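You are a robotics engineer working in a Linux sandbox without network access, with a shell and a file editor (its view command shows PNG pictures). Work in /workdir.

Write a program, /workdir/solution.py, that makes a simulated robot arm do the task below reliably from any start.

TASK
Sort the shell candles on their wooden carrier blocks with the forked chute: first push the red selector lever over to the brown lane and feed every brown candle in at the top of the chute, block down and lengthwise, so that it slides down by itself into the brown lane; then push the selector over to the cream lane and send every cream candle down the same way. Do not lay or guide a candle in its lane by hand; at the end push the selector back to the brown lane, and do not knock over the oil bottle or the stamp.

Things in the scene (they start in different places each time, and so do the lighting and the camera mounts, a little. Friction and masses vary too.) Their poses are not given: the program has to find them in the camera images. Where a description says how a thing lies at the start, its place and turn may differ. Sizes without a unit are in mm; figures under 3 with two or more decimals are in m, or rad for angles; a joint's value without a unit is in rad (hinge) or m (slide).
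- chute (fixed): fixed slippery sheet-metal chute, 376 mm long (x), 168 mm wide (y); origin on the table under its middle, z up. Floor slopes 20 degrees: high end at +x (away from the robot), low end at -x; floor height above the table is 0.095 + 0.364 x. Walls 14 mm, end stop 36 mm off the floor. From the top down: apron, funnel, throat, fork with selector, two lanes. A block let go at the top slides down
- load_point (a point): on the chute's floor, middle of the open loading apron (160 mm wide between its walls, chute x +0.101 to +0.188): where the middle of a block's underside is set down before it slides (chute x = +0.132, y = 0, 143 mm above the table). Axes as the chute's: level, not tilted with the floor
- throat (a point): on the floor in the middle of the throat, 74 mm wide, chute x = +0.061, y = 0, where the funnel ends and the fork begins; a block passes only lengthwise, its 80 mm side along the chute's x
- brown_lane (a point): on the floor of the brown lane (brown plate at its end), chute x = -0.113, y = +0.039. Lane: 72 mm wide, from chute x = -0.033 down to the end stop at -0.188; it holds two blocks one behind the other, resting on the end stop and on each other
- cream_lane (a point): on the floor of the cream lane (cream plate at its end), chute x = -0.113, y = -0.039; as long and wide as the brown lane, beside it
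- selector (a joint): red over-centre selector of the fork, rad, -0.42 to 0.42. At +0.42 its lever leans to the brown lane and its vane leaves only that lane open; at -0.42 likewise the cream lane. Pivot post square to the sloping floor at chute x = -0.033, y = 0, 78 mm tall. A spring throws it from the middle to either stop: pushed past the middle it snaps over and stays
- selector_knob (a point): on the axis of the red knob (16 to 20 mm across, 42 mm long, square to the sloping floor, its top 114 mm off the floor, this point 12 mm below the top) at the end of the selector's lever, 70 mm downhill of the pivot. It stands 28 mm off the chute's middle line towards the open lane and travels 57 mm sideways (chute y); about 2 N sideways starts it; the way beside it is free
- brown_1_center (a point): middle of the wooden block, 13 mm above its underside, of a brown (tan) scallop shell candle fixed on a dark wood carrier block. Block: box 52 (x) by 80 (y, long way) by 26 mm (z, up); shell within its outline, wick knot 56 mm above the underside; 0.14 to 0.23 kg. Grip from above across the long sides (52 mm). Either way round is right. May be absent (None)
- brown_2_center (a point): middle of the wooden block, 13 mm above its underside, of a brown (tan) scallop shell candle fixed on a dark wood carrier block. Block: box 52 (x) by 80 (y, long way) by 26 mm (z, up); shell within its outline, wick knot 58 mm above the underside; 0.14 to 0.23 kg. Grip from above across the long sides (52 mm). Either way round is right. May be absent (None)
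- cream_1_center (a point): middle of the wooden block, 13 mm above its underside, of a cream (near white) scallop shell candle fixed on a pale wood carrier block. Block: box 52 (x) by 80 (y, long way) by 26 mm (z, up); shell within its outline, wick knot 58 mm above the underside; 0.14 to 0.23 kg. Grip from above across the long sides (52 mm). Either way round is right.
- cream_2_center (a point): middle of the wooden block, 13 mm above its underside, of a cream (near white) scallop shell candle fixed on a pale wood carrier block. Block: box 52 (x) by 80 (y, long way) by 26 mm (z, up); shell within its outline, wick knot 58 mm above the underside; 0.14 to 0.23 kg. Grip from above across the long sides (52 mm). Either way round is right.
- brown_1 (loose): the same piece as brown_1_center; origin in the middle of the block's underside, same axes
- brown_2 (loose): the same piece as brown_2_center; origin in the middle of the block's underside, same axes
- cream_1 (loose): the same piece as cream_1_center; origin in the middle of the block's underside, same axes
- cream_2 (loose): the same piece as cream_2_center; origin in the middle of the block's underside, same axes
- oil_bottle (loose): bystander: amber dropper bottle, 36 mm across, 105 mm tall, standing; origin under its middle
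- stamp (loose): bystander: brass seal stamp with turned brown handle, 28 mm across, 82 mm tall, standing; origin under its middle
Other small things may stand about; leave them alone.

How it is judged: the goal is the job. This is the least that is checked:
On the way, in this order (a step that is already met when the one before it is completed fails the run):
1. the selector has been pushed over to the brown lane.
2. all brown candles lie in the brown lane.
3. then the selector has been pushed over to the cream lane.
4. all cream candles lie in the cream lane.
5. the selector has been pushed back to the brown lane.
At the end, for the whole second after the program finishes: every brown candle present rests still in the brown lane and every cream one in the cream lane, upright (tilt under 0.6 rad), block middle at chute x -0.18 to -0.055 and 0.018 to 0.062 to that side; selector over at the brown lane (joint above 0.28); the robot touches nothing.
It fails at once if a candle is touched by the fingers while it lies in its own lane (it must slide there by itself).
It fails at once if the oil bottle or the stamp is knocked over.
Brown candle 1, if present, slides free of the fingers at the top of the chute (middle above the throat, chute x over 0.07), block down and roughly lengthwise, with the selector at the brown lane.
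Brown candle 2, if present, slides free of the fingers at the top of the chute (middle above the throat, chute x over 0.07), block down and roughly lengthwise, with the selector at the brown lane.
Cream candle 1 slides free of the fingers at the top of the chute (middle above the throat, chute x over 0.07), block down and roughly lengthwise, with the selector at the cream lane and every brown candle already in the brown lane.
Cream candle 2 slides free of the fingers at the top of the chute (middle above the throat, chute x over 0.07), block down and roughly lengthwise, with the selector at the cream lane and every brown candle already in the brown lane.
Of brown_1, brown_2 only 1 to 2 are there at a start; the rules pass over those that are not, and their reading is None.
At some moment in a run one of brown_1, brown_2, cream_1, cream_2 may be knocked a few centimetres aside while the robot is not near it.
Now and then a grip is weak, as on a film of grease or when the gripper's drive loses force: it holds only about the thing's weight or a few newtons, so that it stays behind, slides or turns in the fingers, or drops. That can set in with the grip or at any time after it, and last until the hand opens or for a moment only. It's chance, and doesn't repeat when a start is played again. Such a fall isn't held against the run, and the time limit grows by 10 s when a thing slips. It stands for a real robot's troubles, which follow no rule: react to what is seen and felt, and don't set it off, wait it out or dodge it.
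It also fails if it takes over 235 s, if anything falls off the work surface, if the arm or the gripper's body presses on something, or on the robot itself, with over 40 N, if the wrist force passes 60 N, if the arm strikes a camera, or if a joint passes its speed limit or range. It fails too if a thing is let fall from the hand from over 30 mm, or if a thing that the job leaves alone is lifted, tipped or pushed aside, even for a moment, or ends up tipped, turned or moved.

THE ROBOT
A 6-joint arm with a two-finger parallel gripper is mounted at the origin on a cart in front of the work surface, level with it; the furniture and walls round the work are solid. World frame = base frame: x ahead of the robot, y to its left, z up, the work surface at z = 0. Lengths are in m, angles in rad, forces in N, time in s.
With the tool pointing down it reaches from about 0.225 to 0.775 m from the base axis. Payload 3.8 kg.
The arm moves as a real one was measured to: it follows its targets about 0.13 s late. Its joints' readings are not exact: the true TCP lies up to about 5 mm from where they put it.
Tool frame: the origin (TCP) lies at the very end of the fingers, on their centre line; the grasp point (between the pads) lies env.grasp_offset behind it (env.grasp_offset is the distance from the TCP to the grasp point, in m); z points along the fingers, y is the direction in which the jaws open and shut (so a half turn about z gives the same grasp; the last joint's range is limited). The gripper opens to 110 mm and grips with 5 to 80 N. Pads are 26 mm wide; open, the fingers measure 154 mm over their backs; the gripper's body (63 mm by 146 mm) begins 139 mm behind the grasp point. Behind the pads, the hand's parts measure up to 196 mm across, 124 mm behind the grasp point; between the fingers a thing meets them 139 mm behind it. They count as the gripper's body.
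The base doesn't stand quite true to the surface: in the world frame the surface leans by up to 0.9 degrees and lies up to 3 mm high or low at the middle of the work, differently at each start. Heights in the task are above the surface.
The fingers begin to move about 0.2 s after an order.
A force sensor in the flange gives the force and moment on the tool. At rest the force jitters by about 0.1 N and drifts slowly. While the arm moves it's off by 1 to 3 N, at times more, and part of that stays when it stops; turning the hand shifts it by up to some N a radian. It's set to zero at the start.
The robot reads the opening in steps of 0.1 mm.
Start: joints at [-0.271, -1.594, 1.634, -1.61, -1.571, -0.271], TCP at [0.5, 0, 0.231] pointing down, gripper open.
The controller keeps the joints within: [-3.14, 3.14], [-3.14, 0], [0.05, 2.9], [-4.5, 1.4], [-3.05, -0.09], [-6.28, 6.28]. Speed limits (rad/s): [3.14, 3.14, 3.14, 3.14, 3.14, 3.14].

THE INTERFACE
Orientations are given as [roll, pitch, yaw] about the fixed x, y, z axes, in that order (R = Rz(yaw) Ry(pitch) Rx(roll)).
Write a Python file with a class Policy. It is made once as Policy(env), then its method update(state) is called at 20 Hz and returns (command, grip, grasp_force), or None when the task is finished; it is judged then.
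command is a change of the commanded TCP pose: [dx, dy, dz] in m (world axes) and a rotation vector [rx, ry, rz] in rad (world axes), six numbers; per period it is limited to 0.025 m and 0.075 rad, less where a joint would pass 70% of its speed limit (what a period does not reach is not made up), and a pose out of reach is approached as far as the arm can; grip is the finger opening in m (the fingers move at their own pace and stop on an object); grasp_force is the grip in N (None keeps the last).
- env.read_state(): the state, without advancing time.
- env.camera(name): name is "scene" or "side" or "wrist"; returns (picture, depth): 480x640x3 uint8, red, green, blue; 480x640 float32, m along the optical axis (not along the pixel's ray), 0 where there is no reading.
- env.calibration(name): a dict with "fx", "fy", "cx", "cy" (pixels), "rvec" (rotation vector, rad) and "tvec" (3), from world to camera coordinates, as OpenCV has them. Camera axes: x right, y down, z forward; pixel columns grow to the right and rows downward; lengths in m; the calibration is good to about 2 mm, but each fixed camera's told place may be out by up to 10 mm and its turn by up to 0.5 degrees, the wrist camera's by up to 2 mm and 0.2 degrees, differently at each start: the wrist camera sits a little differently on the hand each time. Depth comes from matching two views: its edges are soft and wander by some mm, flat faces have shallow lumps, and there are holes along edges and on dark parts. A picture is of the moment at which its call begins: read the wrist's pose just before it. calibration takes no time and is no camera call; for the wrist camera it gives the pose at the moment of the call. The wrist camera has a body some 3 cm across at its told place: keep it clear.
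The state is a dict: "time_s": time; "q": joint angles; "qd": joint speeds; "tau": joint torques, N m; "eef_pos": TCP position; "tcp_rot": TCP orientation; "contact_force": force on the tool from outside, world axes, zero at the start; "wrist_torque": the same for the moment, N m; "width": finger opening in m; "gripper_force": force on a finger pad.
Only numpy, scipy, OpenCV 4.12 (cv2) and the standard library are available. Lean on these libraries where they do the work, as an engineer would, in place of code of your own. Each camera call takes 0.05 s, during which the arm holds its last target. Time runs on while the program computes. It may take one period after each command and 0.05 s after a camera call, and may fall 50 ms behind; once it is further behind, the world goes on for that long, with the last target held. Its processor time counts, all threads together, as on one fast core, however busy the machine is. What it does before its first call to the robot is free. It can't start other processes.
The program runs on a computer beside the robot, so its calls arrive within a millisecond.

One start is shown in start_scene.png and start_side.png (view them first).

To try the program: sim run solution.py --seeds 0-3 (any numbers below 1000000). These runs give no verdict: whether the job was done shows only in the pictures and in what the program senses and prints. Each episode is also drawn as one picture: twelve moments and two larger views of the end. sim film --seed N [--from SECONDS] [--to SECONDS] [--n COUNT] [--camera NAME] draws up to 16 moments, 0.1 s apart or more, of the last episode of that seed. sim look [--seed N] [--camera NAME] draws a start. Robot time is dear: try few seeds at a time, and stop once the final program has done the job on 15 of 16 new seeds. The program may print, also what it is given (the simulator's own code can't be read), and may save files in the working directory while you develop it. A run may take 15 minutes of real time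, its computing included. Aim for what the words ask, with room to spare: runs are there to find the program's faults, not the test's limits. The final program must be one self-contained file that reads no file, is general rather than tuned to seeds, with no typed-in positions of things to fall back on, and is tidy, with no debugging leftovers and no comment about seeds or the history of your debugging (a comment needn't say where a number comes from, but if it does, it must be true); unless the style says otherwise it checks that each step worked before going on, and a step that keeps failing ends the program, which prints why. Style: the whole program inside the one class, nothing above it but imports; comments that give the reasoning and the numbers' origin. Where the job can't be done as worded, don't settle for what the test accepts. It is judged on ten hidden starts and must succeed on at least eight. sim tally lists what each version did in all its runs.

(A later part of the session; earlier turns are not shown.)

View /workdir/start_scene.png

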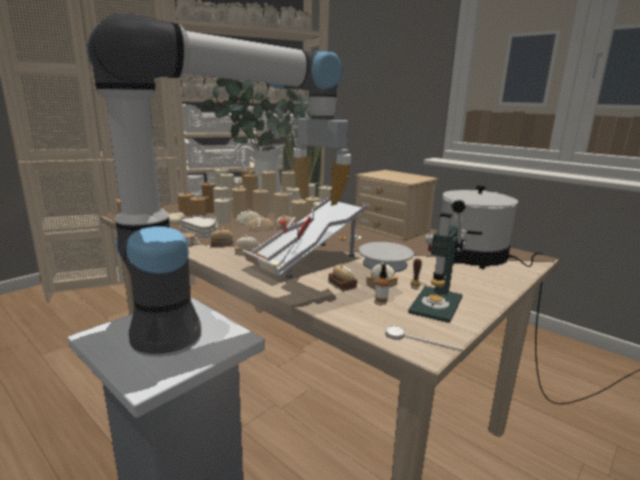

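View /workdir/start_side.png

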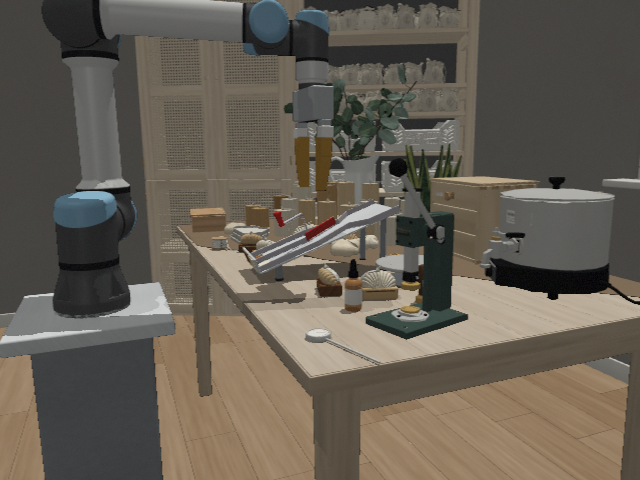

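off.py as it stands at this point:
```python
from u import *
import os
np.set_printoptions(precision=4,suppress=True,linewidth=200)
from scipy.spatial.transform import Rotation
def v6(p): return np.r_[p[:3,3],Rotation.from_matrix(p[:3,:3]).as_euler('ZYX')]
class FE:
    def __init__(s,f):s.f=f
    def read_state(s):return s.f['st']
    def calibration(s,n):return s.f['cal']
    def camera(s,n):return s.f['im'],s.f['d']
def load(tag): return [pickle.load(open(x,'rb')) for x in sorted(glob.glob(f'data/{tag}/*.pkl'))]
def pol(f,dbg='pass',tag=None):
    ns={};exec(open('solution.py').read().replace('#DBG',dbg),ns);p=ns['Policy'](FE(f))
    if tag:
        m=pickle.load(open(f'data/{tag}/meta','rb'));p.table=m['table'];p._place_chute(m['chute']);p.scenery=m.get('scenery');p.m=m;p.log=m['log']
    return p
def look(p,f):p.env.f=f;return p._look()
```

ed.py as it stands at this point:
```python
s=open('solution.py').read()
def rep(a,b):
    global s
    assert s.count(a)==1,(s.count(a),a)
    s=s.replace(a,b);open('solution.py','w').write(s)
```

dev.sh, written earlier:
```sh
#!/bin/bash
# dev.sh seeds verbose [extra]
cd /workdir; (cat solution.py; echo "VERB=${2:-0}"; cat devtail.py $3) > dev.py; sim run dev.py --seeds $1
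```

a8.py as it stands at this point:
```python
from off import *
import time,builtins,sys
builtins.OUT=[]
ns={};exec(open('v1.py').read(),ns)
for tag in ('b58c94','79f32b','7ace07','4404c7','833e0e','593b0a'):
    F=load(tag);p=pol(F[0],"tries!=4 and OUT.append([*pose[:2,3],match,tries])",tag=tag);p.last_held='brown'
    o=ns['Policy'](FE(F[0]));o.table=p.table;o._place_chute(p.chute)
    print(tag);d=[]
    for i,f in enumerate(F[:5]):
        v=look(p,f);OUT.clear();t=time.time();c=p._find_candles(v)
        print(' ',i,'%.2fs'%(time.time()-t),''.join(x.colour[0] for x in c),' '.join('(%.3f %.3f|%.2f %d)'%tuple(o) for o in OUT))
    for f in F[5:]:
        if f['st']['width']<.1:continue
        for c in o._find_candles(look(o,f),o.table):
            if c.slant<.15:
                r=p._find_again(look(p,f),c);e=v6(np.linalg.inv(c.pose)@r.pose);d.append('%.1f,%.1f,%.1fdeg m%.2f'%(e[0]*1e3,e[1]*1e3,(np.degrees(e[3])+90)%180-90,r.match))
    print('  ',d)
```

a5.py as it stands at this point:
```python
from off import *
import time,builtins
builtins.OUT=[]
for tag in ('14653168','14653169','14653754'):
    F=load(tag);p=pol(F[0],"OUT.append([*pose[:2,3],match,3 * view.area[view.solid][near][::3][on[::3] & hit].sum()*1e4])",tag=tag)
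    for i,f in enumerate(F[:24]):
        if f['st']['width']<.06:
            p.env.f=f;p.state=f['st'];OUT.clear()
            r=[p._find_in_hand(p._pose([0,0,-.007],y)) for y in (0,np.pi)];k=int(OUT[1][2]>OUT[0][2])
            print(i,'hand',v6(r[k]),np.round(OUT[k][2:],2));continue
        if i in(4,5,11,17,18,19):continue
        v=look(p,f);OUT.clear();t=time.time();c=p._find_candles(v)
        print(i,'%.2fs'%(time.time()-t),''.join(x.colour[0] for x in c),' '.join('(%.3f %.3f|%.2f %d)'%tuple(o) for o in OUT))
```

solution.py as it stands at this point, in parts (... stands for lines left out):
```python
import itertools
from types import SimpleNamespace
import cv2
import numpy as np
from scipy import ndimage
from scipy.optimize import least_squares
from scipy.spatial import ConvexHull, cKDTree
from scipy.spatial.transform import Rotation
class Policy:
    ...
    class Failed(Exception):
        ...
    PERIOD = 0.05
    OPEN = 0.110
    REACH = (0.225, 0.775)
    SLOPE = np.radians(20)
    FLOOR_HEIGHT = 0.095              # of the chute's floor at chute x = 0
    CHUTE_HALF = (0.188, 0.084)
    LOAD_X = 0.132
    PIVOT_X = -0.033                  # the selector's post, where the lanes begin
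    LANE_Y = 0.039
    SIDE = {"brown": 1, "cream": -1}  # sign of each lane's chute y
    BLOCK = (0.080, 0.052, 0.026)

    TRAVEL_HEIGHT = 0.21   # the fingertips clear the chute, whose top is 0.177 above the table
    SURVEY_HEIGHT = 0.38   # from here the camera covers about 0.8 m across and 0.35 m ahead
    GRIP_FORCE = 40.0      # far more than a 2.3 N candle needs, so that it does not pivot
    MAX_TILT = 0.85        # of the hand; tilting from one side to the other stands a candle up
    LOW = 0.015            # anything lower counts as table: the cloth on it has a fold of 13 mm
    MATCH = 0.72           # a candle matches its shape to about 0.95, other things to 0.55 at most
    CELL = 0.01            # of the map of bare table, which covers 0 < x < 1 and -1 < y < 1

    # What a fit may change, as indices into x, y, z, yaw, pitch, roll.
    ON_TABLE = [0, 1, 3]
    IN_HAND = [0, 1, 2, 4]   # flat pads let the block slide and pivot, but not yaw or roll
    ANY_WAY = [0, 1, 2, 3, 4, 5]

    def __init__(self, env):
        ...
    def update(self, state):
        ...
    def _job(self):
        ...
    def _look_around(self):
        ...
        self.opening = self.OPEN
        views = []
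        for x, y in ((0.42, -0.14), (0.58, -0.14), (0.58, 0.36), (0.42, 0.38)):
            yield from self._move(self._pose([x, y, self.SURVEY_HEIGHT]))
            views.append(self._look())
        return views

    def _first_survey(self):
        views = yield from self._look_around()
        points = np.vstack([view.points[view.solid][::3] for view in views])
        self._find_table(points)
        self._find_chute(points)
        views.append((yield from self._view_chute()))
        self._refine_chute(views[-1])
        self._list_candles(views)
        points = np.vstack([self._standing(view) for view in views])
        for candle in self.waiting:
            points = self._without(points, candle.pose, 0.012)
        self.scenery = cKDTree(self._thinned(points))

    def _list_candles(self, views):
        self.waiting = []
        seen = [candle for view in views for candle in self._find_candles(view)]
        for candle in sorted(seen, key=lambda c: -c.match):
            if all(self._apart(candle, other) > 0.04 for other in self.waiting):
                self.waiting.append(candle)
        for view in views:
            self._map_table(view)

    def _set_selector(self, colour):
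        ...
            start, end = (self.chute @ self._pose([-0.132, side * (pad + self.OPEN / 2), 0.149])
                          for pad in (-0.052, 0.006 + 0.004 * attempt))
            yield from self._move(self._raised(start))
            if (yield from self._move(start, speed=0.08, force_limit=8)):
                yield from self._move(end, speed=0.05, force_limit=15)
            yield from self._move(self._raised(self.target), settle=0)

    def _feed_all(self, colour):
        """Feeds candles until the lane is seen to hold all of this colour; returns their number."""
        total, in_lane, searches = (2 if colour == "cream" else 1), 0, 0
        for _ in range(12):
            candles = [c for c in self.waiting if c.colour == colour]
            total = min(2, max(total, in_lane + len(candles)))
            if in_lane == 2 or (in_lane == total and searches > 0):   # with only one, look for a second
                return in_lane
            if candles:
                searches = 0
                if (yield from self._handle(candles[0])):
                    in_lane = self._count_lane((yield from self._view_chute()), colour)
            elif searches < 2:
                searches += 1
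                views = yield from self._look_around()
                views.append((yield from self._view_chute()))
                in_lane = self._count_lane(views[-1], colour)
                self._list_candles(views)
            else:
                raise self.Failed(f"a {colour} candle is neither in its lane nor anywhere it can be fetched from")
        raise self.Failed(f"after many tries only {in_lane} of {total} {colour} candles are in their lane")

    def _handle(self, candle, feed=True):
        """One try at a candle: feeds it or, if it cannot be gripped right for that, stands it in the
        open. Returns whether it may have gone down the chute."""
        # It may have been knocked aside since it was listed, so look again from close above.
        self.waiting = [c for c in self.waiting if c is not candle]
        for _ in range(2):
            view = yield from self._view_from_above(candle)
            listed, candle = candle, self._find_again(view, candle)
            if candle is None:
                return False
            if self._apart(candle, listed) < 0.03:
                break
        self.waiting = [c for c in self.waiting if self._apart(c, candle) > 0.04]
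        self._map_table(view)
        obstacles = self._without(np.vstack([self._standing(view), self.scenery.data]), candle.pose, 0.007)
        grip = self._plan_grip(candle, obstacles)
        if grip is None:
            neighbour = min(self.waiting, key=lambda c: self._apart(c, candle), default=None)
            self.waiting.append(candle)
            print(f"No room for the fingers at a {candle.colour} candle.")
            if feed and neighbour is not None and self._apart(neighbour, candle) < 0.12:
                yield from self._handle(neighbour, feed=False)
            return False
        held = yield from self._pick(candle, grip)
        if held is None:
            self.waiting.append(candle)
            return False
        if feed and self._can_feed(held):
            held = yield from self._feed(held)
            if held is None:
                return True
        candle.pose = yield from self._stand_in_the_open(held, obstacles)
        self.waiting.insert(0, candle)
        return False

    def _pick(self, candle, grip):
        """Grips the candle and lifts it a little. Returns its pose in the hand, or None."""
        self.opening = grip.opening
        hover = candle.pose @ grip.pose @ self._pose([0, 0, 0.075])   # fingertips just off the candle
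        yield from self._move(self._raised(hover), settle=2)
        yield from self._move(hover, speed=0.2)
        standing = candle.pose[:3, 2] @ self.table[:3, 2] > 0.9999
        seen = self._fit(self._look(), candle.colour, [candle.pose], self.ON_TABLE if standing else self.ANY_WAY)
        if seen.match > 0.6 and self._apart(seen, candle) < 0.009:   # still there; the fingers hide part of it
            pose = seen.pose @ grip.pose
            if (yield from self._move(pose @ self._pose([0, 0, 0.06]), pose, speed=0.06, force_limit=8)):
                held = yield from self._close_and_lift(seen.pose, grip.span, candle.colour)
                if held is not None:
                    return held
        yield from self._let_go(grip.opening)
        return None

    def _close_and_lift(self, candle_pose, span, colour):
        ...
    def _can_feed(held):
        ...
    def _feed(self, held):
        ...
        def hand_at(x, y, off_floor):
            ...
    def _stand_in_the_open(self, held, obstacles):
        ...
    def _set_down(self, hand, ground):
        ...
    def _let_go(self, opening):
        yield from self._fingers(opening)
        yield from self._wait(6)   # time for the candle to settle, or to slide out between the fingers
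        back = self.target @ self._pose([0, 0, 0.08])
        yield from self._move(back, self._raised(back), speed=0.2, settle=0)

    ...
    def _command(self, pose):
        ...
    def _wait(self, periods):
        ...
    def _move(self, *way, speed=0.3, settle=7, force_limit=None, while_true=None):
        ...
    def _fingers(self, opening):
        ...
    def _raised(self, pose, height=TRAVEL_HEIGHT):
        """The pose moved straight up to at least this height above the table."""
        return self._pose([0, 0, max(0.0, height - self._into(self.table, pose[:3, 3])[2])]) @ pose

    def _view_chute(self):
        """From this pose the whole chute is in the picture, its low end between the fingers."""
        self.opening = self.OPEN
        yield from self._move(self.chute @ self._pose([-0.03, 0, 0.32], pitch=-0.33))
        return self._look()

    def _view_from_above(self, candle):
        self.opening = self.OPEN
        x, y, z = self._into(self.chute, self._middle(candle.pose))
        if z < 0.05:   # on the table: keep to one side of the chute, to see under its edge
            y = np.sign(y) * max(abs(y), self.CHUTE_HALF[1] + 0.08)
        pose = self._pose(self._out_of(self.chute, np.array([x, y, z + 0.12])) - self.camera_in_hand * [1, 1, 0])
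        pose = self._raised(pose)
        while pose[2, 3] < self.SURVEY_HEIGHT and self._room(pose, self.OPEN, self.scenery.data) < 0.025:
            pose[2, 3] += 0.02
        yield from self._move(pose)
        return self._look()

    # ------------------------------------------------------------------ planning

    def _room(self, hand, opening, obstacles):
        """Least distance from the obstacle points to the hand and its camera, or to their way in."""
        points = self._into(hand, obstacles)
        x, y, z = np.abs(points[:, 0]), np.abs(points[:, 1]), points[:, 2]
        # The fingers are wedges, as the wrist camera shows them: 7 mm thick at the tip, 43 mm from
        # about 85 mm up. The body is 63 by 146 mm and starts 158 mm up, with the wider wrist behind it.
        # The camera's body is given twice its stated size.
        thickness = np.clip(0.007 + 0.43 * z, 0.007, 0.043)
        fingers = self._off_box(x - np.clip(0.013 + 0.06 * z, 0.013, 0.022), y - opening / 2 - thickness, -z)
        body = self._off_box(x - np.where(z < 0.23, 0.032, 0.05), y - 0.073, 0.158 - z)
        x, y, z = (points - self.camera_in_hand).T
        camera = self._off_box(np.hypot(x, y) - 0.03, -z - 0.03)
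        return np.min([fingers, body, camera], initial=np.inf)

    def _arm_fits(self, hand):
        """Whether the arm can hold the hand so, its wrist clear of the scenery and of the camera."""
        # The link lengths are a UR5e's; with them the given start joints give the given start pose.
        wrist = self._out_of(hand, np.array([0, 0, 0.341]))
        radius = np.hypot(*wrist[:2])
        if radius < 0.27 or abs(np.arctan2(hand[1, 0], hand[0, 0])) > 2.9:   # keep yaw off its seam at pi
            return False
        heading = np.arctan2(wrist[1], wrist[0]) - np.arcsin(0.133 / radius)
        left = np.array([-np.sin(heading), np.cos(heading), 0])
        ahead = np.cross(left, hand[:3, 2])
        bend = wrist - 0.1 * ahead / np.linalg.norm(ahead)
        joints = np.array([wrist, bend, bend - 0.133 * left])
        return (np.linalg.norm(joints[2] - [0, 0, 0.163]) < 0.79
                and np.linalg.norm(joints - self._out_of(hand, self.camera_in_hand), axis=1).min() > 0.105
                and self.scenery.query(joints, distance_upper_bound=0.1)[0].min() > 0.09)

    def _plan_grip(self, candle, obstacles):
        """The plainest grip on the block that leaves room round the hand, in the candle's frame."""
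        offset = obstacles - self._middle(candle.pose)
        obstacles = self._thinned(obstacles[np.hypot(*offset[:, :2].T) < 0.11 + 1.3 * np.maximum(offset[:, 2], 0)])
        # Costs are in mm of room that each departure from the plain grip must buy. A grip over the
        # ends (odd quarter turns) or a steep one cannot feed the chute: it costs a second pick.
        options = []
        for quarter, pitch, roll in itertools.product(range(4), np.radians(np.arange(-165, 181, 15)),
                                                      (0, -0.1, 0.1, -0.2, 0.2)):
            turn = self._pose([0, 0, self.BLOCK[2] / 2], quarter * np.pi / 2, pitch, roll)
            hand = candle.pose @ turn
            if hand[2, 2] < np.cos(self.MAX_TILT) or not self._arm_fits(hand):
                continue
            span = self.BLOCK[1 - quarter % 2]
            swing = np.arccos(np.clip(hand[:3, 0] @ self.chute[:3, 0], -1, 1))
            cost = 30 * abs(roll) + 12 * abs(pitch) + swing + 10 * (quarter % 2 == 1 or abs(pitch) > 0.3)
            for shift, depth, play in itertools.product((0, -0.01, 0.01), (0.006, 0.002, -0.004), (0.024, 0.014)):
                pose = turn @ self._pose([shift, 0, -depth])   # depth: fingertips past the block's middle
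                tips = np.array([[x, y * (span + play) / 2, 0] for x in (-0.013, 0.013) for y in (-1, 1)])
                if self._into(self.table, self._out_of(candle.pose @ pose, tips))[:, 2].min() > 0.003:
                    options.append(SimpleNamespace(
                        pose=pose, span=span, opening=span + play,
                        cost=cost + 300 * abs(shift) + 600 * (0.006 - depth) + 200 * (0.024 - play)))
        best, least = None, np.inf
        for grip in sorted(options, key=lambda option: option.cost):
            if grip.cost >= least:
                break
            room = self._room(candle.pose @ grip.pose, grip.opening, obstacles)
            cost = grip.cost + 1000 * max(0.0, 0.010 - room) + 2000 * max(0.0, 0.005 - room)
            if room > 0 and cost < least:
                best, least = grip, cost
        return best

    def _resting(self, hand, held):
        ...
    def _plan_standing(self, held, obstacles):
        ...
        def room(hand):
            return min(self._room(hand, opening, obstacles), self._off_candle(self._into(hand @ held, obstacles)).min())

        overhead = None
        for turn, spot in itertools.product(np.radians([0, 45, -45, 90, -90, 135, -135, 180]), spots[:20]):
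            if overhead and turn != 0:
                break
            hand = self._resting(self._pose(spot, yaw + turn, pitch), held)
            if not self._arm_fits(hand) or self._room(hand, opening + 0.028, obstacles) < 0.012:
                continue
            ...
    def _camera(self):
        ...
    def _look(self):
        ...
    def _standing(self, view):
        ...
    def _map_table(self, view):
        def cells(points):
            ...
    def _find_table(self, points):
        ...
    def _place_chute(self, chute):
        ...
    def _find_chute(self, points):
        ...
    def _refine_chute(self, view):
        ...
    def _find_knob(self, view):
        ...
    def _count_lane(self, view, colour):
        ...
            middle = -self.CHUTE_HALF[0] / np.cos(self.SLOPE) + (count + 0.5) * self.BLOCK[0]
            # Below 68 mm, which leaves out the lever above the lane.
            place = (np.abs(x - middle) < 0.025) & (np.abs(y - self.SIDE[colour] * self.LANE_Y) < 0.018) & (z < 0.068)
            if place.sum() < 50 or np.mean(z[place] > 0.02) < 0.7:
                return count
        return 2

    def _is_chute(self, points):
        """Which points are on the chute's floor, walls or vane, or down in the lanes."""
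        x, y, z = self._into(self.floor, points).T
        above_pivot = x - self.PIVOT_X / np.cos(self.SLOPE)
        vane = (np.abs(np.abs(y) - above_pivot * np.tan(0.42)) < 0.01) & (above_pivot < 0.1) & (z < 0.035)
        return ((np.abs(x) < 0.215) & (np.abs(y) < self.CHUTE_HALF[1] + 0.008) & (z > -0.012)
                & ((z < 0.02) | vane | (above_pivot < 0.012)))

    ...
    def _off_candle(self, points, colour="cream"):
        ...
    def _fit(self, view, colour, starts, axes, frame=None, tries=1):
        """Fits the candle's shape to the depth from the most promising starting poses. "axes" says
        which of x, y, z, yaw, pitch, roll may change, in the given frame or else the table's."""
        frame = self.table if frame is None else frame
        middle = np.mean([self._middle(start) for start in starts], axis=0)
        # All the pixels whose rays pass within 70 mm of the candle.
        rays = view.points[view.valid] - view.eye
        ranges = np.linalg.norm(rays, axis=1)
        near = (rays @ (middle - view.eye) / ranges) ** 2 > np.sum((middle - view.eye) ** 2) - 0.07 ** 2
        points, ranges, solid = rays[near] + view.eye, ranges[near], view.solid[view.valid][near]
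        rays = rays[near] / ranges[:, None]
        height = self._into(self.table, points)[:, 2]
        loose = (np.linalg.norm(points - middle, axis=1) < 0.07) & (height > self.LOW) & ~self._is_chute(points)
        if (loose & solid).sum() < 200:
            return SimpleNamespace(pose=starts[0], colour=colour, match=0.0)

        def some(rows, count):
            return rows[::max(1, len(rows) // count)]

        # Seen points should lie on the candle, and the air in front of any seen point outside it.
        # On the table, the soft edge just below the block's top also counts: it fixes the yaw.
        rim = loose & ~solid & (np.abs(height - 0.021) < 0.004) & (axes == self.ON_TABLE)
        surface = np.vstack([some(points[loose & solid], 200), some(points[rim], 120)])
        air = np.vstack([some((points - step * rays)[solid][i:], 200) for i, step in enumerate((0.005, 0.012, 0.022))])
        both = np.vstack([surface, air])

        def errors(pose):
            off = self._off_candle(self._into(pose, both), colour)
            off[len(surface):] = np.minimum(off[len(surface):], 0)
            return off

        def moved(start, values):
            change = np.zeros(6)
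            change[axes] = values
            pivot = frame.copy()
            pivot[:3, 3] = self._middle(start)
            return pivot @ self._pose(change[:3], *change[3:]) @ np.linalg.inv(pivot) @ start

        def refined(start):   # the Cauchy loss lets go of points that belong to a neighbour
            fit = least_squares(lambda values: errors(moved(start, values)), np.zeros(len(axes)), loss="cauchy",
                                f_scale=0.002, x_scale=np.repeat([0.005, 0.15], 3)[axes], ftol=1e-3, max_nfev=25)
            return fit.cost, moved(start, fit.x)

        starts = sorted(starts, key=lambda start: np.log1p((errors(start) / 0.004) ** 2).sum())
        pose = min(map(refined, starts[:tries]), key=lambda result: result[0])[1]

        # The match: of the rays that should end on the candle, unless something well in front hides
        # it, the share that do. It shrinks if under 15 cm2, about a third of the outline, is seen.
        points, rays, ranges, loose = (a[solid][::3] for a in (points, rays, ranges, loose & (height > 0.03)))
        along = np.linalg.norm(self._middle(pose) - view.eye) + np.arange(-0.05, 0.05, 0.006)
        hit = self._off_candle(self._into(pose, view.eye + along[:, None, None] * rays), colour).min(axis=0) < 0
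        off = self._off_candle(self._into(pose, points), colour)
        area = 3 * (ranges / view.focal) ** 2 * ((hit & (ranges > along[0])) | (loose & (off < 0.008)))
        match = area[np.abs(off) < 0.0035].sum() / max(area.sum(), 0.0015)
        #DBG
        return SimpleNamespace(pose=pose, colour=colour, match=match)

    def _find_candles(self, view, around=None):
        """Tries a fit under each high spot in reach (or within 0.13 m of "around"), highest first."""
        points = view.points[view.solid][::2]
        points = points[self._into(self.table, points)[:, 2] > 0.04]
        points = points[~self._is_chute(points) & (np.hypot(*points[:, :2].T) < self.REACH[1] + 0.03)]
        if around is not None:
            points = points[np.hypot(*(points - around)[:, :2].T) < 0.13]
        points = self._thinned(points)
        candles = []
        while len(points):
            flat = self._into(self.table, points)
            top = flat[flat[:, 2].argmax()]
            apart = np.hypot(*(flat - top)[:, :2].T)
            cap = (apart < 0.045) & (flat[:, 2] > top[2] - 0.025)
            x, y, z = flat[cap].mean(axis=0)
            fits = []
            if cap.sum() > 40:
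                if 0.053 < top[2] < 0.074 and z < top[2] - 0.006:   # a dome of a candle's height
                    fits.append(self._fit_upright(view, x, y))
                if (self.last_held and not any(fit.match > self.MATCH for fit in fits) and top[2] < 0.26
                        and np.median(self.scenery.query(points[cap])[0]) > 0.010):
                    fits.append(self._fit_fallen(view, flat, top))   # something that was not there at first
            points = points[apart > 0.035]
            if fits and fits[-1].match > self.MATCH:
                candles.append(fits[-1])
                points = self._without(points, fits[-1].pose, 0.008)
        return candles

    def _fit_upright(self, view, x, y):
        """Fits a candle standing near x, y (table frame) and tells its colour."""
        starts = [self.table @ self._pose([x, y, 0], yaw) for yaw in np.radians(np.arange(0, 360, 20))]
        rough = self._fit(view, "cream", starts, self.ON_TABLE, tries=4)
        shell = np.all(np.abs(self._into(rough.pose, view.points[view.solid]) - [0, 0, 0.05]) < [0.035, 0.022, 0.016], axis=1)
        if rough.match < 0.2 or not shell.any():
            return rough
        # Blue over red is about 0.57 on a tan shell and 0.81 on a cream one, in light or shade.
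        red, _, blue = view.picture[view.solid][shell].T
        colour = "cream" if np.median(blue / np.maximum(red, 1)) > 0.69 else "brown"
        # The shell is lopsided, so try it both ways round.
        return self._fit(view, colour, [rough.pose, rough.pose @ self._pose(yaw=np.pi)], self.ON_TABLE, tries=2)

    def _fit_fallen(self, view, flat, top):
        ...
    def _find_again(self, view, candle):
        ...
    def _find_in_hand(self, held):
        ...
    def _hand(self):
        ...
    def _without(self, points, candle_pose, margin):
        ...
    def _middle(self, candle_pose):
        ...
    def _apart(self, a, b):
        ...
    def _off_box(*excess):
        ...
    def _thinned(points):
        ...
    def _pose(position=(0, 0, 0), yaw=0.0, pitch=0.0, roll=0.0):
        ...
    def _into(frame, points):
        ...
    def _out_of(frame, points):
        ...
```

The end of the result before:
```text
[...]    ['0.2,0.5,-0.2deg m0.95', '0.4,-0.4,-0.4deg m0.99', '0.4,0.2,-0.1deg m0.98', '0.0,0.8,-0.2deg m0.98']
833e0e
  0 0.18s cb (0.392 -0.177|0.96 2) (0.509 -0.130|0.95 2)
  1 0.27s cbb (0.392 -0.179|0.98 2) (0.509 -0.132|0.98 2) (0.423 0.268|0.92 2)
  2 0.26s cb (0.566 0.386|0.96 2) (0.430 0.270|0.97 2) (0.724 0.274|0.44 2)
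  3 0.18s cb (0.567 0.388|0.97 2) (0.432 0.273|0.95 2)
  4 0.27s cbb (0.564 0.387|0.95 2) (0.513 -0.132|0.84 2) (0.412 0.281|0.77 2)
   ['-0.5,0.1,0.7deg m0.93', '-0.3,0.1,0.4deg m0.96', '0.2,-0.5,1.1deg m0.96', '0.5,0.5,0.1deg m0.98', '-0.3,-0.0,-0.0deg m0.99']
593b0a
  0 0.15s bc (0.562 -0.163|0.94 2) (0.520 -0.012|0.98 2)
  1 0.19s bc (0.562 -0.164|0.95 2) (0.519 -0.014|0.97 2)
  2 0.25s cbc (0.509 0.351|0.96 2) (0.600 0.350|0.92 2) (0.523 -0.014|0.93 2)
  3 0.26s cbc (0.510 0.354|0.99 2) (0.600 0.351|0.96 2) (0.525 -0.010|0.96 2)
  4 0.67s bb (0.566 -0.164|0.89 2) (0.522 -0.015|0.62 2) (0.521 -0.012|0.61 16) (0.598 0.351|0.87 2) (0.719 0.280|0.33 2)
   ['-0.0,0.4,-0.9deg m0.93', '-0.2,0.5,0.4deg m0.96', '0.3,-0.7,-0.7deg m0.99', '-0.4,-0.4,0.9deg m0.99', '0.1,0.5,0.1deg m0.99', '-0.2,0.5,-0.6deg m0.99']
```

```bash
cd /workdir; sim look --seed 6 --camera wrist; python3 -c "
from off import *
F=load('b58c94');L=cv2.imread(sorted(glob.glob('pics/look_*'),key=os.path.getmtime)[-1])[...,::-1]
ims=[L]+[F[i]['im'] for i in (2,3,6,7,11)]
cv2.imwrite('m.png',np.vstack([np.hstack(ims[:3]),np.hstack(ims[3:])])[...,::-1])"
```

View /workdir/m.png

```text
picture: /workdir/pics/look_13.png
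```

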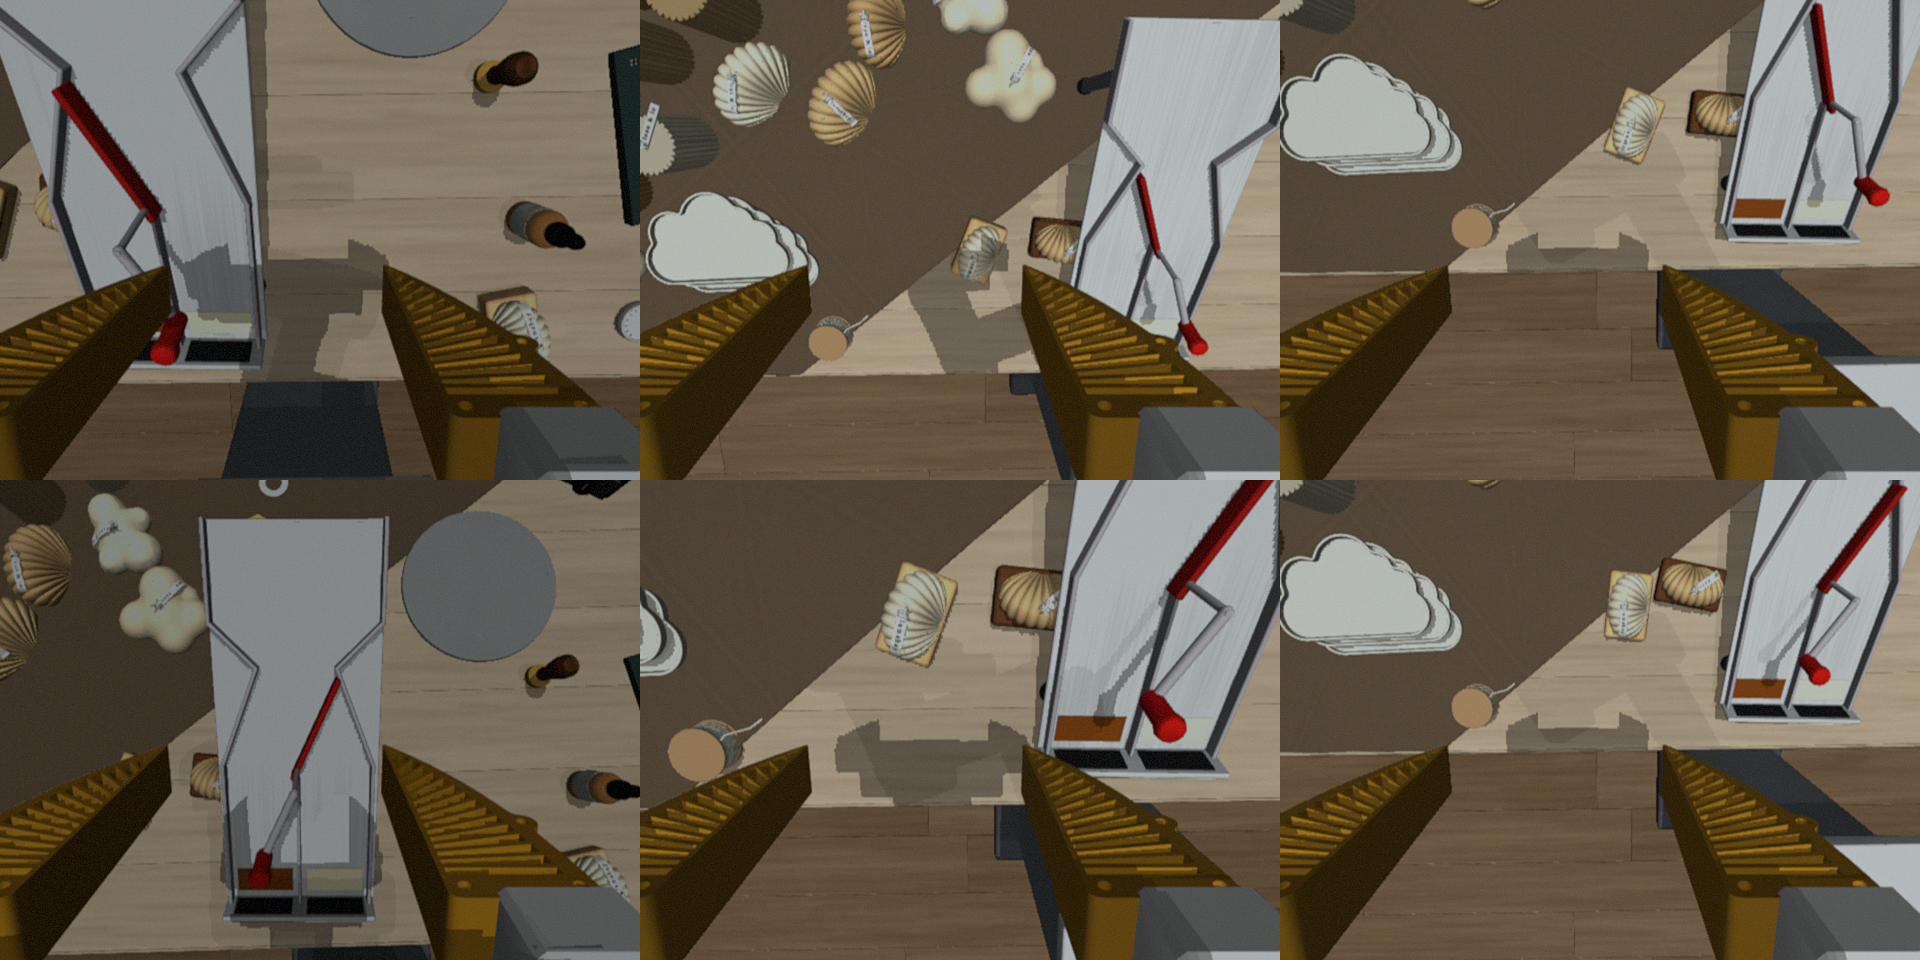

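```bash
cd /workdir; python3 - <<'E'
from ed import rep
s=open('solution.py').read()
a=s.index("    def _first_survey(");b=s.index("    def _list_candles(")
rep(s[a:b],'''    def _look_under_chute(self):
        """A slanting picture of each side: a candle may stand under the chute's edge."""
        views = []
        for side in (1, -1):
            views.append((yield from self._view_of(self._out_of(self.chute, [0, side * self.CHUTE_HALF[1], 0.03]))))
        return views

    def _first_survey(self):
        views = yield from self._look_around()
        points = np.vstack([view.points[view.solid][::3] for view in views])
        self._find_table(points)
        self._find_chute(points)
        views.append((yield from self._view_chute()))
        self._refine_chute(views[-1])
        points = self._thinned(np.vstack([self._standing(view) for view in views]))
        self.scenery = cKDTree(points)
        self._list_candles(views[:-1] + (yield from self._look_under_chute()))
        for candle in self.waiting:
            points = self._without(points, candle.pose, 0.012)
        self.scenery = cKDTree(points)

''')
a=s.index("    def _feed_all(");b=s.index("    def _handle(")
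rep(s[a:b],'''    def _feed_all(self, colour):
        """Feeds candles until the lane is seen to hold all of this colour; returns their number."""
        total, in_lane, searches = (2 if colour == "cream" else 1), 0, 0
        for _ in range(12):
            candles = [c for c in self.waiting if c.colour == colour]
            total = min(2, max(total, in_lane + sum(c.match > self.SURE_MATCH for c in candles)))
            # A single brown candle is taken for the only one after a fresh search shows no second.
            if in_lane == 2 or (in_lane == total and searches > 0 and not candles):
                return in_lane
            if candles:
                if (yield from self._handle(candles[0])):
                    in_lane, searches = self._count_lane((yield from self._view_chute()), colour), 0
            elif searches < 3:
                searches += 1
                views = (yield from self._look_around()) + (yield from self._look_under_chute())
                views.append((yield from self._view_chute()))
                in_lane = self._count_lane(views[-1], colour)
                self._list_candles(views)
            else:
                raise self.Failed(f"a {colour} candle is neither in its lane nor anywhere it can be fetched from")
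        raise self.Failed(f"after many tries only {in_lane} of {total} {colour} candles are in their lane")

''')
a=s.index("    def _view_from_above(");b=s.index("    # ------------------------------------------------------------------ planning")
rep(s[a:b],'''    def _view_of(self, point):
        """A close picture: from straight above or, by the chute's edge, leaning to see under it."""
        self.opening = self.OPEN
        lean = -0.6 * self._edge_side(point)
        pose = self._pose(point, roll=lean) @ self._pose(-self.camera_in_hand * [1, 1, 0])
        while pose[2, 3] < self.SURVEY_HEIGHT and (pose[2, 3] < self.TRAVEL_HEIGHT + abs(lean) * self.OPEN / 2
                                                   or self._room(pose, self.OPEN, self.scenery.data) < 0.025):
            pose = pose @ self._pose([0, 0, 0.02])
        yield from self._move(pose)
        return self._look()

''')
rep("self._view_from_above(candle)","self._view_of(self._middle(candle.pose))")
rep('''    def _is_chute(''','''    def _edge_side(self, point):
        """The sign of chute y for a point low down by or under the chute's edge, else 0."""
        x, y, z = self._into(self.floor, point)
        return np.sign(y) if z < -0.012 and abs(y) < self.CHUTE_HALF[1] + 0.04 and abs(x) < 0.2 else 0

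    def _is_chute(''')
rep("""    MATCH = 0.72           # a candle matches its shape to about 0.95, other things to 0.55 at most
""","""    MATCH = 0.72           # a candle matches its shape to about 0.95, other things mostly under 0.5
    SURE_MATCH = 0.88      # such a candle is counted, and missed if it is not found again
""")
rep("""        loose = (np.linalg.norm(points - middle, axis=1) < 0.07) & (height > self.LOW) & ~self._is_chute(points)
""","""        chute = self._is_chute(points)
        loose = (np.linalg.norm(points - middle, axis=1) < 0.07) & (height > self.LOW) & ~chute
""")
a=s.index("        # The match: of the rays");b=s.index("        match = area")
rep(s[a:b],'''        # The match: of the rays that should end on the candle, unless the chute or something well in
        # front hides it, the share that do. It shrinks if under 15 cm2, a third of the outline, is seen.
        points, rays, ranges, chute, loose = (a[solid][::3] for a in (points, rays, ranges, chute, loose))
        along = np.linalg.norm(self._middle(pose) - view.eye) + np.arange(-0.05, 0.05, 0.006)
        inside = self._off_candle(self._into(pose, view.eye + along[:, None, None] * rays), colour) < 0
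        hidden = ranges < np.where(chute, along[inside.argmax(axis=0)], along[0])
        off = self._off_candle(self._into(pose, points), colour)
        area = 3 * (ranges / view.focal) ** 2 * ((inside.any(axis=0) & ~hidden) | (loose & (off < 0.008)))
''')
a=s.index("            if cap.sum() > 40:");b=s.index("            points = points[apart > 0.035]")
rep(s[a:b],'''            if cap.sum() > 25:
                # A dome of a candle's height; under the chute's edge its top may be hidden.
                side = self._edge_side(self._out_of(self.table, [x, y, self.BLOCK[2]]))
                if top[2] < 0.074 and (side or top[2] > max(0.053, z + 0.006)):
                    fits.append(self._fit_upright(view, x, y, side))
                if (self.last_held and not any(fit.match > self.MATCH for fit in fits) and top[2] < 0.26
                        and np.median(self.scenery.query(points[cap])[0]) > 0.010):
                    fits.append(self._fit_fallen(view, flat, top))   # something that was not there at first
''')
rep("            if fits and fits[-1].match > self.MATCH:","            if fits and fits[-1].match > self.MATCH and not self._foot_of_something(fits[-1]):")
rep('''    def _fit_upright(self, view, x, y):
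        """Fits a candle standing near x, y (table frame) and tells its colour."""
        starts = [self.table @ self._pose([x, y, 0], yaw) for yaw in np.radians(np.arange(0, 360, 20))]
''','''    def _foot_of_something(self, candle):
        """Whether a tall thing stands here: the bottle, cut off by the picture's edge, is also a dome."""
        above = self.scenery.data[self.scenery.query_ball_point(self._middle(candle.pose) + [0, 0, 0.07], 0.025)]
        return (~self._is_chute(above)).sum() > 5

    def _fit_upright(self, view, x, y, side):
        """Fits a candle standing near x, y (table frame), or further in under that side of the
        chute, and tells its colour."""
        starts = [self._pose(-inward * self.chute[:3, 1]) @ self.table @ self._pose([x, y, 0], yaw)
                  for inward in {0, 0.018 * side} for yaw in np.radians(np.arange(0, 360, 20))]
''')
rep('''    def _arm_fits(''','''    def _room_to_leave(self, hand, opening, obstacles):
        """The same for the way out or in beyond that: back along the fingers, then straight up."""
        hover = hand @ self._pose([0, 0, self.HOVER])
        return min(self._room(self._pose([0, 0, up]) @ hover, opening, obstacles) for up in (0.03, 0.06, 0.09))

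    def _arm_fits(''')
rep("to the hand and its camera, or to their way in.","to the hand, its camera or the space behind them.")
rep("The same for the way out or in beyond that: back along the fingers, then straight up.","The same on the way out, which is also the way in: back along the fingers, then straight up.")
rep("""            if room > 0 and cost < least:
""","""            if room > 0 and cost < least and self._room_to_leave(hand, grip.opening, obstacles) > min(room, 0.008):
""")
rep("""            room = self._room(candle.pose @ grip.pose, grip.opening, obstacles)
""","""            hand = candle.pose @ grip.pose
            room = self._room(hand, grip.opening, obstacles)
""")
rep("""            if not self._arm_fits(hand) or self._room(hand, opening + 0.028, obstacles) < 0.012:
""","""            if not self._arm_fits(hand) or any(measure(hand, opening + 0.028, obstacles) < 0.012
                                               for measure in (self._room, self._room_to_leave)):
""")
rep("self._pose([0, 0, 0.075])   # fingertips just off the candle","self._pose([0, 0, self.HOVER])")
rep("back = self.target @ self._pose([0, 0, 0.08])","back = self.target @ self._pose([0, 0, self.HOVER])")
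rep("""    GRIP_FORCE = 40.0 ""","""    HOVER = 0.075          # this far back from a grip the fingertips are clear of the candle
    GRIP_FORCE = 40.0 """)
rep("itertools.product((0, -0.01, 0.01), (0.006, 0.002, -0.004), (0.024, 0.014)):","""itertools.product((0, -0.01, 0.01, -0.02, 0.02), (0.006, 0.002, -0.004),
                                                        (0.024, 0.014)):""")
rep('''        """The pose moved straight up to at least this height above the table."""
        return self._pose([0, 0, max(0.0, height - self._into(self.table, pose[:3, 3])[2])]) @ pose''','''        """The pose moved straight up until both fingertips are at least this high above the table."""
        lowest = self._into(self.table, pose[:3, 3])[2] - abs(pose[2, 1]) * self.OPEN / 2
        return self._pose([0, 0, max(0.0, height - lowest)]) @ pose''')
E
cat > a9.py <<'E'
from off import *
import builtins
builtins.OUT=[]
for tag in ('b58c94','79f32b','4404c7','833e0e','593b0a'):
    F=load(tag);p=pol(F[0],"tries!=4 and OUT.append([*pose[:2,3],match,tries])",tag=tag);p.last_held='brown'
    print(tag)
    for i,f in enumerate(F[:22]):
        if f['st']['width']<.1:continue
        v=look(p,f);OUT.clear();c=p._find_candles(v)
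        t=' '.join('(%.3f %.3f|%.2f %d)'%tuple(o) for o in OUT if .5<o[2]<.88 or (tag=='b58c94' and abs(o[1]-.2)<.02))
        if t:print(' ',i,''.join(x.colour[0] for x in c),t)
E
OMP_NUM_THREADS=1 python3 a9.py; ./dev.sh 6 0
```

```text
b58c94
  0 c (0.034 -0.033|0.51 2)
  2 cb (0.511 0.200|0.98 2)
  3 cb (0.511 0.204|0.98 2)
  4 b (0.508 0.200|0.77 2) (0.388 -0.218|0.66 2) (0.374 -0.248|0.51 16)
  5 bc (0.508 0.200|0.78 2)
  6 b (0.508 0.200|0.77 2) (0.389 -0.220|0.61 2) (0.384 -0.248|0.54 16)
  7 cb (0.511 0.204|0.99 2)
  9 c (0.516 0.247|0.52 2) (0.535 0.215|0.53 16)
  12 b (0.387 -0.216|0.71 2) (0.377 -0.249|0.57 16)
79f32b
  4 c (0.503 0.260|0.66 16)
  12 c (0.503 0.261|0.54 16)
4404c7
  4 cbc (0.443 -0.304|0.66 2)
  5 cbc (0.536 -0.243|0.86 2) (0.442 -0.304|0.69 2)
  6 cbc (0.536 -0.243|0.87 2) (0.439 -0.305|0.68 2)
  11 ccc (0.428 -0.304|0.74 2)
  16 ccc (0.438 -0.305|0.73 2)
  17 cc (0.444 -0.303|0.70 2)
  18 cc (0.440 -0.304|0.70 2)
833e0e
  4 cbb (0.513 -0.132|0.84 2) (0.412 0.281|0.77 2)
  5 cb (0.512 -0.131|0.74 2) (0.428 0.274|0.59 16)
  6 cb (0.513 -0.132|0.78 2) (0.431 0.274|0.50 16)
  11 cb (0.513 -0.131|0.75 2)
593b0a
  4 bb (0.522 -0.015|0.63 2) (0.521 -0.012|0.61 16) (0.598 0.351|0.87 2)
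  5 bb (0.522 -0.014|0.50 2)
  6 bb (0.566 -0.164|0.88 2) (0.522 -0.014|0.51 2) (0.517 -0.024|0.55 16)
  11 b (0.522 -0.014|0.50 2)
  16  (0.522 -0.013|0.51 2) (0.519 -0.033|0.51 16)
seed 6: ran (91.94 s, 2.89 s of it while the program computed)
  peaks (forces smoothed over 0.04 s; joint_speed as a share of its limit): {'wrist_N': 5.83, 'joint_speed': 0.46}
  printed:
    12.1 #6 chute [ 0.5586  0.1115  0.0074 -0.0218] c[ 0.37 -0.22  0.01 -2.91 -0.   -0.01] m0.99 b[ 0.51  0.2   0.01  1.42 -0.    0.01] m0.98 c[ 0.5   0.32  0.01 -0.41  0.01  0.  ] m0.95
    22.0 #9 again [ 0.5193  0.2447  0.0087  1.3551 -0.0037  0.0064] moved 0.045 m0.87
    23.4 #10 grip brown tint 0.60 m0.92 [0.    0.    0.007 0.    0.    0.   ] 0.076 room 0.0166 cpu 0.11
    48.4 #21 chute [ 0.5586  0.1115  0.0074 -0.0218] c[ 0.37 -0.22  0.01 -2.9  -0.   -0.01] m0.99 c[ 0.5   0.33  0.01 -0.1   0.01  0.  ] m0.97
    58.2 #24 grip cream tint 0.86 m0.98 [0.    0.    0.007 3.142 0.    0.   ] 0.076 room 0.0798 cpu 0.10
    72.2 #29 grip cream tint 0.86 m0.98 [0.    0.    0.007 0.    0.    0.   ] 0.076 room 0.0493 cpu 0.10
    Done. In their lanes: {'brown': 1, 'cream': 2}
    tag d67f7b
seed 6 drawn, picture: /workdir/pics/film_18_6.png
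1 run
```

```bash
cd /workdir; python3 - <<'E'
from ed import rep
s=open('solution.py').read()
a=s.index("    def _foot_of_something(");b=s.index("    def _fit_upright(")
rep(s[a:b],'''    def _is_candle(self, fit):
        """A fair match is not enough by a tall thing: the half-hidden bottle looks much the same."""
        above = self.scenery.data[self.scenery.query_ball_point(self._middle(fit.pose) + [0, 0, 0.09], 0.05)]
        return fit.match > (self.MATCH if self._is_chute(above).all() else self.SURE_MATCH)

''')
rep("if fits and fits[-1].match > self.MATCH and not self._foot_of_something(fits[-1]):","if fits and self._is_candle(fits[-1]):")
rep("""        points = points[~self._is_chute(points) & (np.hypot(*points[:, :2].T) < self.REACH[1] + 0.03)]
""","""        radius = np.hypot(*points[:, :2].T)
        points = points[~self._is_chute(points) & (radius > self.REACH[0]) & (radius < self.REACH[1] + 0.03)]
""")
E
OMP_NUM_THREADS=1 python3 a9.py | grep -A8 4404c7
cat > drop.py <<'E'
Dev=Policy
class Policy(Dev):
    n=0;t0=None;left=2
    def _feed(s,h):
        s.n+=1
        if s.left and s.n%2==1:
            s.left-=1; s.delay=0.1+1.3*os.urandom(1)[0]/255; s.t0=s.state['time_s']+s.delay; s.P('INJECT drop',round(s.delay,2))
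        return (yield from super()._feed(h))
    def update(s,st):
        r=super().update(st)
        if r is not None and s.t0 and s.t0<st['time_s']<s.t0+0.35: return r[0],0.062,r[2]
        return r
E
./dev.sh 11-13 0 drop.py
```

```text
4404c7
  4 cbc (0.443 -0.304|0.66 2)
  5 cbc (0.536 -0.243|0.86 2) (0.442 -0.304|0.69 2)
  6 cbc (0.536 -0.243|0.87 2) (0.439 -0.305|0.68 2)
  11 cc (0.428 -0.304|0.74 2)
  16 cc (0.438 -0.305|0.73 2)
  17 cc (0.444 -0.303|0.70 2)
  18 cc (0.440 -0.304|0.70 2)
833e0e
seed 11: ran (153.93 s, 7.58 s of it while the program computed)
  peaks (forces smoothed over 0.04 s; joint_speed as a share of its limit): {'wrist_N': 8.94, 'joint_speed': 0.47}
  printed:
    12.0 #6 chute [ 0.5528  0.1183  0.     -0.1   ] c[ 0.38  0.37 -0.    2.43  0.01 -0.  ] m0.99 c[ 0.52 -0.11  0.   -0.21 -0.01 -0.  ] m0.98 b[ 0.44 -0.19  0.    2.71  0.01 -0.  ] m0.97 b[ 0.54  0.35  0.   -0.61 -0.01  0.  ] m0.97
    22.7 #9 grip brown tint 0.58 m0.97 [0.    0.    0.007 3.142 0.    0.   ] 0.076 room 0.0155 cpu 0.11
    28.1 #11 slip [ 0.0001  0.0003 -0.0042 -0.      0.0078  0.    ] 0.04872 40.0
    28.1 #11 INJECT drop 0.59
    29.3 #11 stopped {'settle': 3, 'force_limit': 25} [-0.1723 -0.2965  0.0558] [-1.4557  0.1142  0.2594]
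    29.3 #12 slip [-0.  0.  0.  0.  0.  0.] 0.05292 0.0
    29.7 #12 stopped {'settle': 3, 'force_limit': 25} [-0.1711 -0.2955  0.0561] [-1.5019 -0.0831  0.2182]
    29.7 #12 slip None 0.00042 0.0
    The candle slipped out of the fingers on the way.
    34.8 #14 grip brown tint 0.55 m0.94 [0.    0.    0.007 0.    0.    0.   ] 0.076 room 0.0584 cpu 0.13
    58.6 #25 chute [ 0.5528  0.1183  0.     -0.1   ] c[ 0.43  0.39 -0.    2.49  0.01 -0.  ] m1.00 c[ 0.52 -0.11  0.   -0.2  -0.01 -0.  ] m0.98 b[ 0.49 -0.19  0.    2.83  0.01  0.  ] m0.97
    62.2 #26 grip brown tint 0.58 m0.97 [-0.    -0.001  0.007  3.142  0.     0.1  ] 0.066 room 0.0071 cpu 0.13
    67.3 #28 INJECT drop 0.19
    68.1 #28 stopped {'settle': 3, 'force_limit': 25} [-0.1694 -0.3102 -0.0308] [-0.3193 -0.1583  0.0497]
    68.1 #29 slip [ 0.  0.  0. -0.  0. -0.] 0.05292 0.0
    68.5 #29 stopped {'settle': 3, 'force_limit': 25} [-0.1688 -0.3102 -0.0288] [-0.6152 -0.1687 -0.0638]
    68.5 #29 slip None 0.00042 0.0
    The candle slipped out of the fingers on the way.
    83.9 #37 chute [ 0.5528  0.1183  0.     -0.1   ] c[ 0.43  0.39 -0.    2.52  0.01 -0.  ] m1.00 c[ 0.52 -0.11  0.   -0.17 -0.01 -0.  ] m0.97 b[ 0.5  -0.18  0.    2.49  0.01 -0.  ] m0.95
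    87.1 #38 grip brown tint 0.58 m0.94 [-0.     0.     0.011 -1.571  0.    -0.1  ] 0.104 room 0.0093 cpu 0.20
    92.9 #40 stand 1 [ 0.4   -0.1    0.014  0.905 -0.031  0.   ]
    99.2 #42 grip brown tint 0.59 m0.96 [0.    0.    0.007 3.142 0.    0.   ] 0.076 room 0.0462 cpu 0.10
    104.8 #44 slip [ 0.0003  0.0006 -0.0043 -0.     -0.0421  0.    ] 0.04872 40.0
    120.2 #49 grip cream tint 0.82 m0.99 [0.    0.    0.007 3.142 0.    0.   ] 0.076 room 0.0830 cpu 0.14
    134.3 #54 grip cream tint 0.81 m0.99 [0.    0.    0.007 0.    0.    0.   ] 0.076 room 0.0470 cpu 0.13
    Done. In their lanes: {'brown': 2, 'cream': 2}
    tag 6d448d
seed 12: ran (133.8 s, 5.5 s of it while the program computed)
  peaks (forces smoothed over 0.04 s; joint_speed as a share of its limit): {'wrist_N': 10.27, 'joint_speed': 0.5}
  printed:
    12.0 #6 chute [ 0.5474  0.1098  0.0057 -0.0649] b[ 0.46  0.34  0.   -1.75 -0.    0.02] m0.99 c[ 0.49 -0.07  0.    1.95  0.01 -0.01] m0.99 c[ 0.58  0.39  0.    2.26  0.01 -0.01] m0.98 b[ 0.4  -0.26  0.    0.01 -0.02 -0.  ] m0.83
    22.4 #9 grip brown tint 0.61 m0.98 [0.    0.    0.007 3.142 0.    0.   ] 0.076 room 0.0456 cpu 0.11
    28.4 #11 INJECT drop 0.89
    29.9 #11 stopped {'settle': 3, 'force_limit': 25} [-0.1416  0.1936  0.0514] [ 0.435  -0.8559 -0.1765]
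    29.9 #12 slip [ 0.  0.  0. -0.  0. -0.] 0.05292 0.0
    30.4 #12 stopped {'settle': 3, 'force_limit': 25} [-0.1406  0.1931  0.0511] [-0.0194 -0.5692 -0.4243]
    30.4 #12 slip None 0.00042 0.0
    The candle slipped out of the fingers on the way.
    35.7 #14 again [ 0.4635 -0.2484  0.0051 -0.0592 -0.0155 -0.0036] moved 0.069 m0.84
    36.7 #15 grip brown tint 0.57 m0.85 [0.01  0.    0.007 0.    0.    0.   ] 0.076 room 0.0101 cpu 0.10
    41.8 #17 slip [ 0.0008  0.001   0.003  -0.     -0.1047 -0.    ] 0.04977 40.0
    44.2 #18 slip [-0.0011  0.0002 -0.0003 -0.      0.1152 -0.    ] 0.04977 40.0
    60.3 #26 chute [ 0.5474  0.1098  0.0057 -0.0649] c[ 0.49 -0.07  0.    1.95  0.01 -0.01] m0.99 c[ 0.58  0.39  0.    2.26  0.01 -0.01] m0.99 b[ 0.57  0.3   0.    2.7   0.02 -0.  ] m0.98
    63.5 #27 grip brown tint 0.61 m0.97 [-0.02   0.     0.007  3.142  0.     0.   ] 0.076 room 0.0113 cpu 0.15
    68.8 #29 INJECT drop 1.2
    70.6 #29 stopped {'settle': 3, 'force_limit': 25} [-0.0068  0.0377  0.0022] [-0.3668  0.24   -0.555 ]
    70.6 #30 slip [ 0.0305  0.0304  0.0436  3.1416 -0.8172  3.1416] 0.05292 0.0
    The candle turned in the fingers: standing it on the table again.
    70.6 #30 stand 3 [ 0.44   0.32   0.056 -0.064 -0.85   0.   ]
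    73.9 #30 slip None 0.00042 0.0
    77.4 #31 again None
    89.7 #38 chute [ 0.5474  0.1098  0.0057 -0.0649] c[ 0.49 -0.07  0.    1.94  0.01 -0.01] m0.99 c[ 0.58  0.39  0.    2.27  0.01 -0.01] m0.98
    98.9 #41 grip cream tint 0.85 m0.99 [0.    0.    0.007 3.142 0.    0.   ] 0.076 room 0.0510 cpu 0.12
    113.6 #46 grip cream tint 0.85 m0.99 [0.    0.    0.007 3.142 0.    0.   ] 0.076 room 0.0572 cpu 0.08
    121.3 #49 slip [ 0.0005 -0.0001 -0.0032  0.     -0.0202 -0.    ] 0.04872 40.0
    Done. In their lanes: {'brown': 2, 'cream': 2}
    tag 730054
seed 13: ran (65.7 s, 10.85 s of it while the program computed)
  peaks (forces smoothed over 0.04 s; joint_speed as a share of its limit): {'wrist_N': 3.41, 'joint_speed': 0.47}
  printed:
    12.1 #6 chute [ 0.564   0.1071  0.0038 -0.051 ] c[ 0.53 -0.07  0.   -2.5   0.   -0.01] m0.98 c[0.41 0.27 0.01 0.07 0.   0.01] m0.98 b[ 0.6  -0.19  0.   -2.57  0.   -0.01] m0.95
    22.1 #9 grip brown tint 0.58 m0.92 [0.    0.    0.007 3.142 0.    0.   ] 0.076 room 0.0185 cpu 0.12
    27.5 #11 INJECT drop 1.16
    29.3 #11 stopped {'settle': 3, 'force_limit': 25} [-0.0155 -0.087   0.006 ] [-1.1622  0.0421 -1.5535]
    29.3 #12 slip [ 0.  0.  0. -0.  0.  0.] 0.05292 0.0
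    29.7 #12 stopped {'settle': 3, 'force_limit': 25} [-0.0163 -0.0859  0.0063] [-1.0301  0.0192 -1.7057]
    29.7 #12 slip None 0.00042 0.0
    The candle slipped out of the fingers on the way.
    44.1 #20 chute [ 0.564   0.1071  0.0038 -0.051 ] b[ 0.41  0.27  0.    0.07 -0.04  0.05] m0.99 c[ 0.49 -0.15  0.   -2.86  0.   -0.01] m0.99 b[ 0.55  0.01  0.   -2.97 -0.   -0.01] m0.98 b[ 0.56  0.07  0.   -2.96 -0.   -0.01] m0.96
    48.1 #21 again None
    50.3 #22 again [ 0.5572  0.0675  0.0037 -2.9713 -0.0004 -0.0057] moved 0.062 m0.98
    51.4 #23 no grip
    No room for the fingers at a brown candle.
    52.9 #24 no grip
    No room for the fingers at a brown candle.
    54.5 #25 no grip
    No room for the fingers at a brown candle.
    56.0 #26 no grip
    No room for the fingers at a brown candle.
    57.5 #27 no grip
    No room for the fingers at a brown candle.
    59.0 #28 no grip
    No room for the fingers at a brown candle.
    60.5 #29 no grip
    No room for the fingers at a brown candle.
    62.0 #30 no grip
    No room for the fingers at a brown candle.
    63.6 #31 no grip
    No room for the fingers at a brown candle.
    Stopped: after many tries only 0 of 2 brown candles are in their lane
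    tag 74026a
seed 11 drawn, picture: /workdir/pics/film_21_11.png
seed 12 drawn, picture: /workdir/pics/film_21_12.png
seed 13 drawn, picture: /workdir/pics/film_21_13.png
3 run
```

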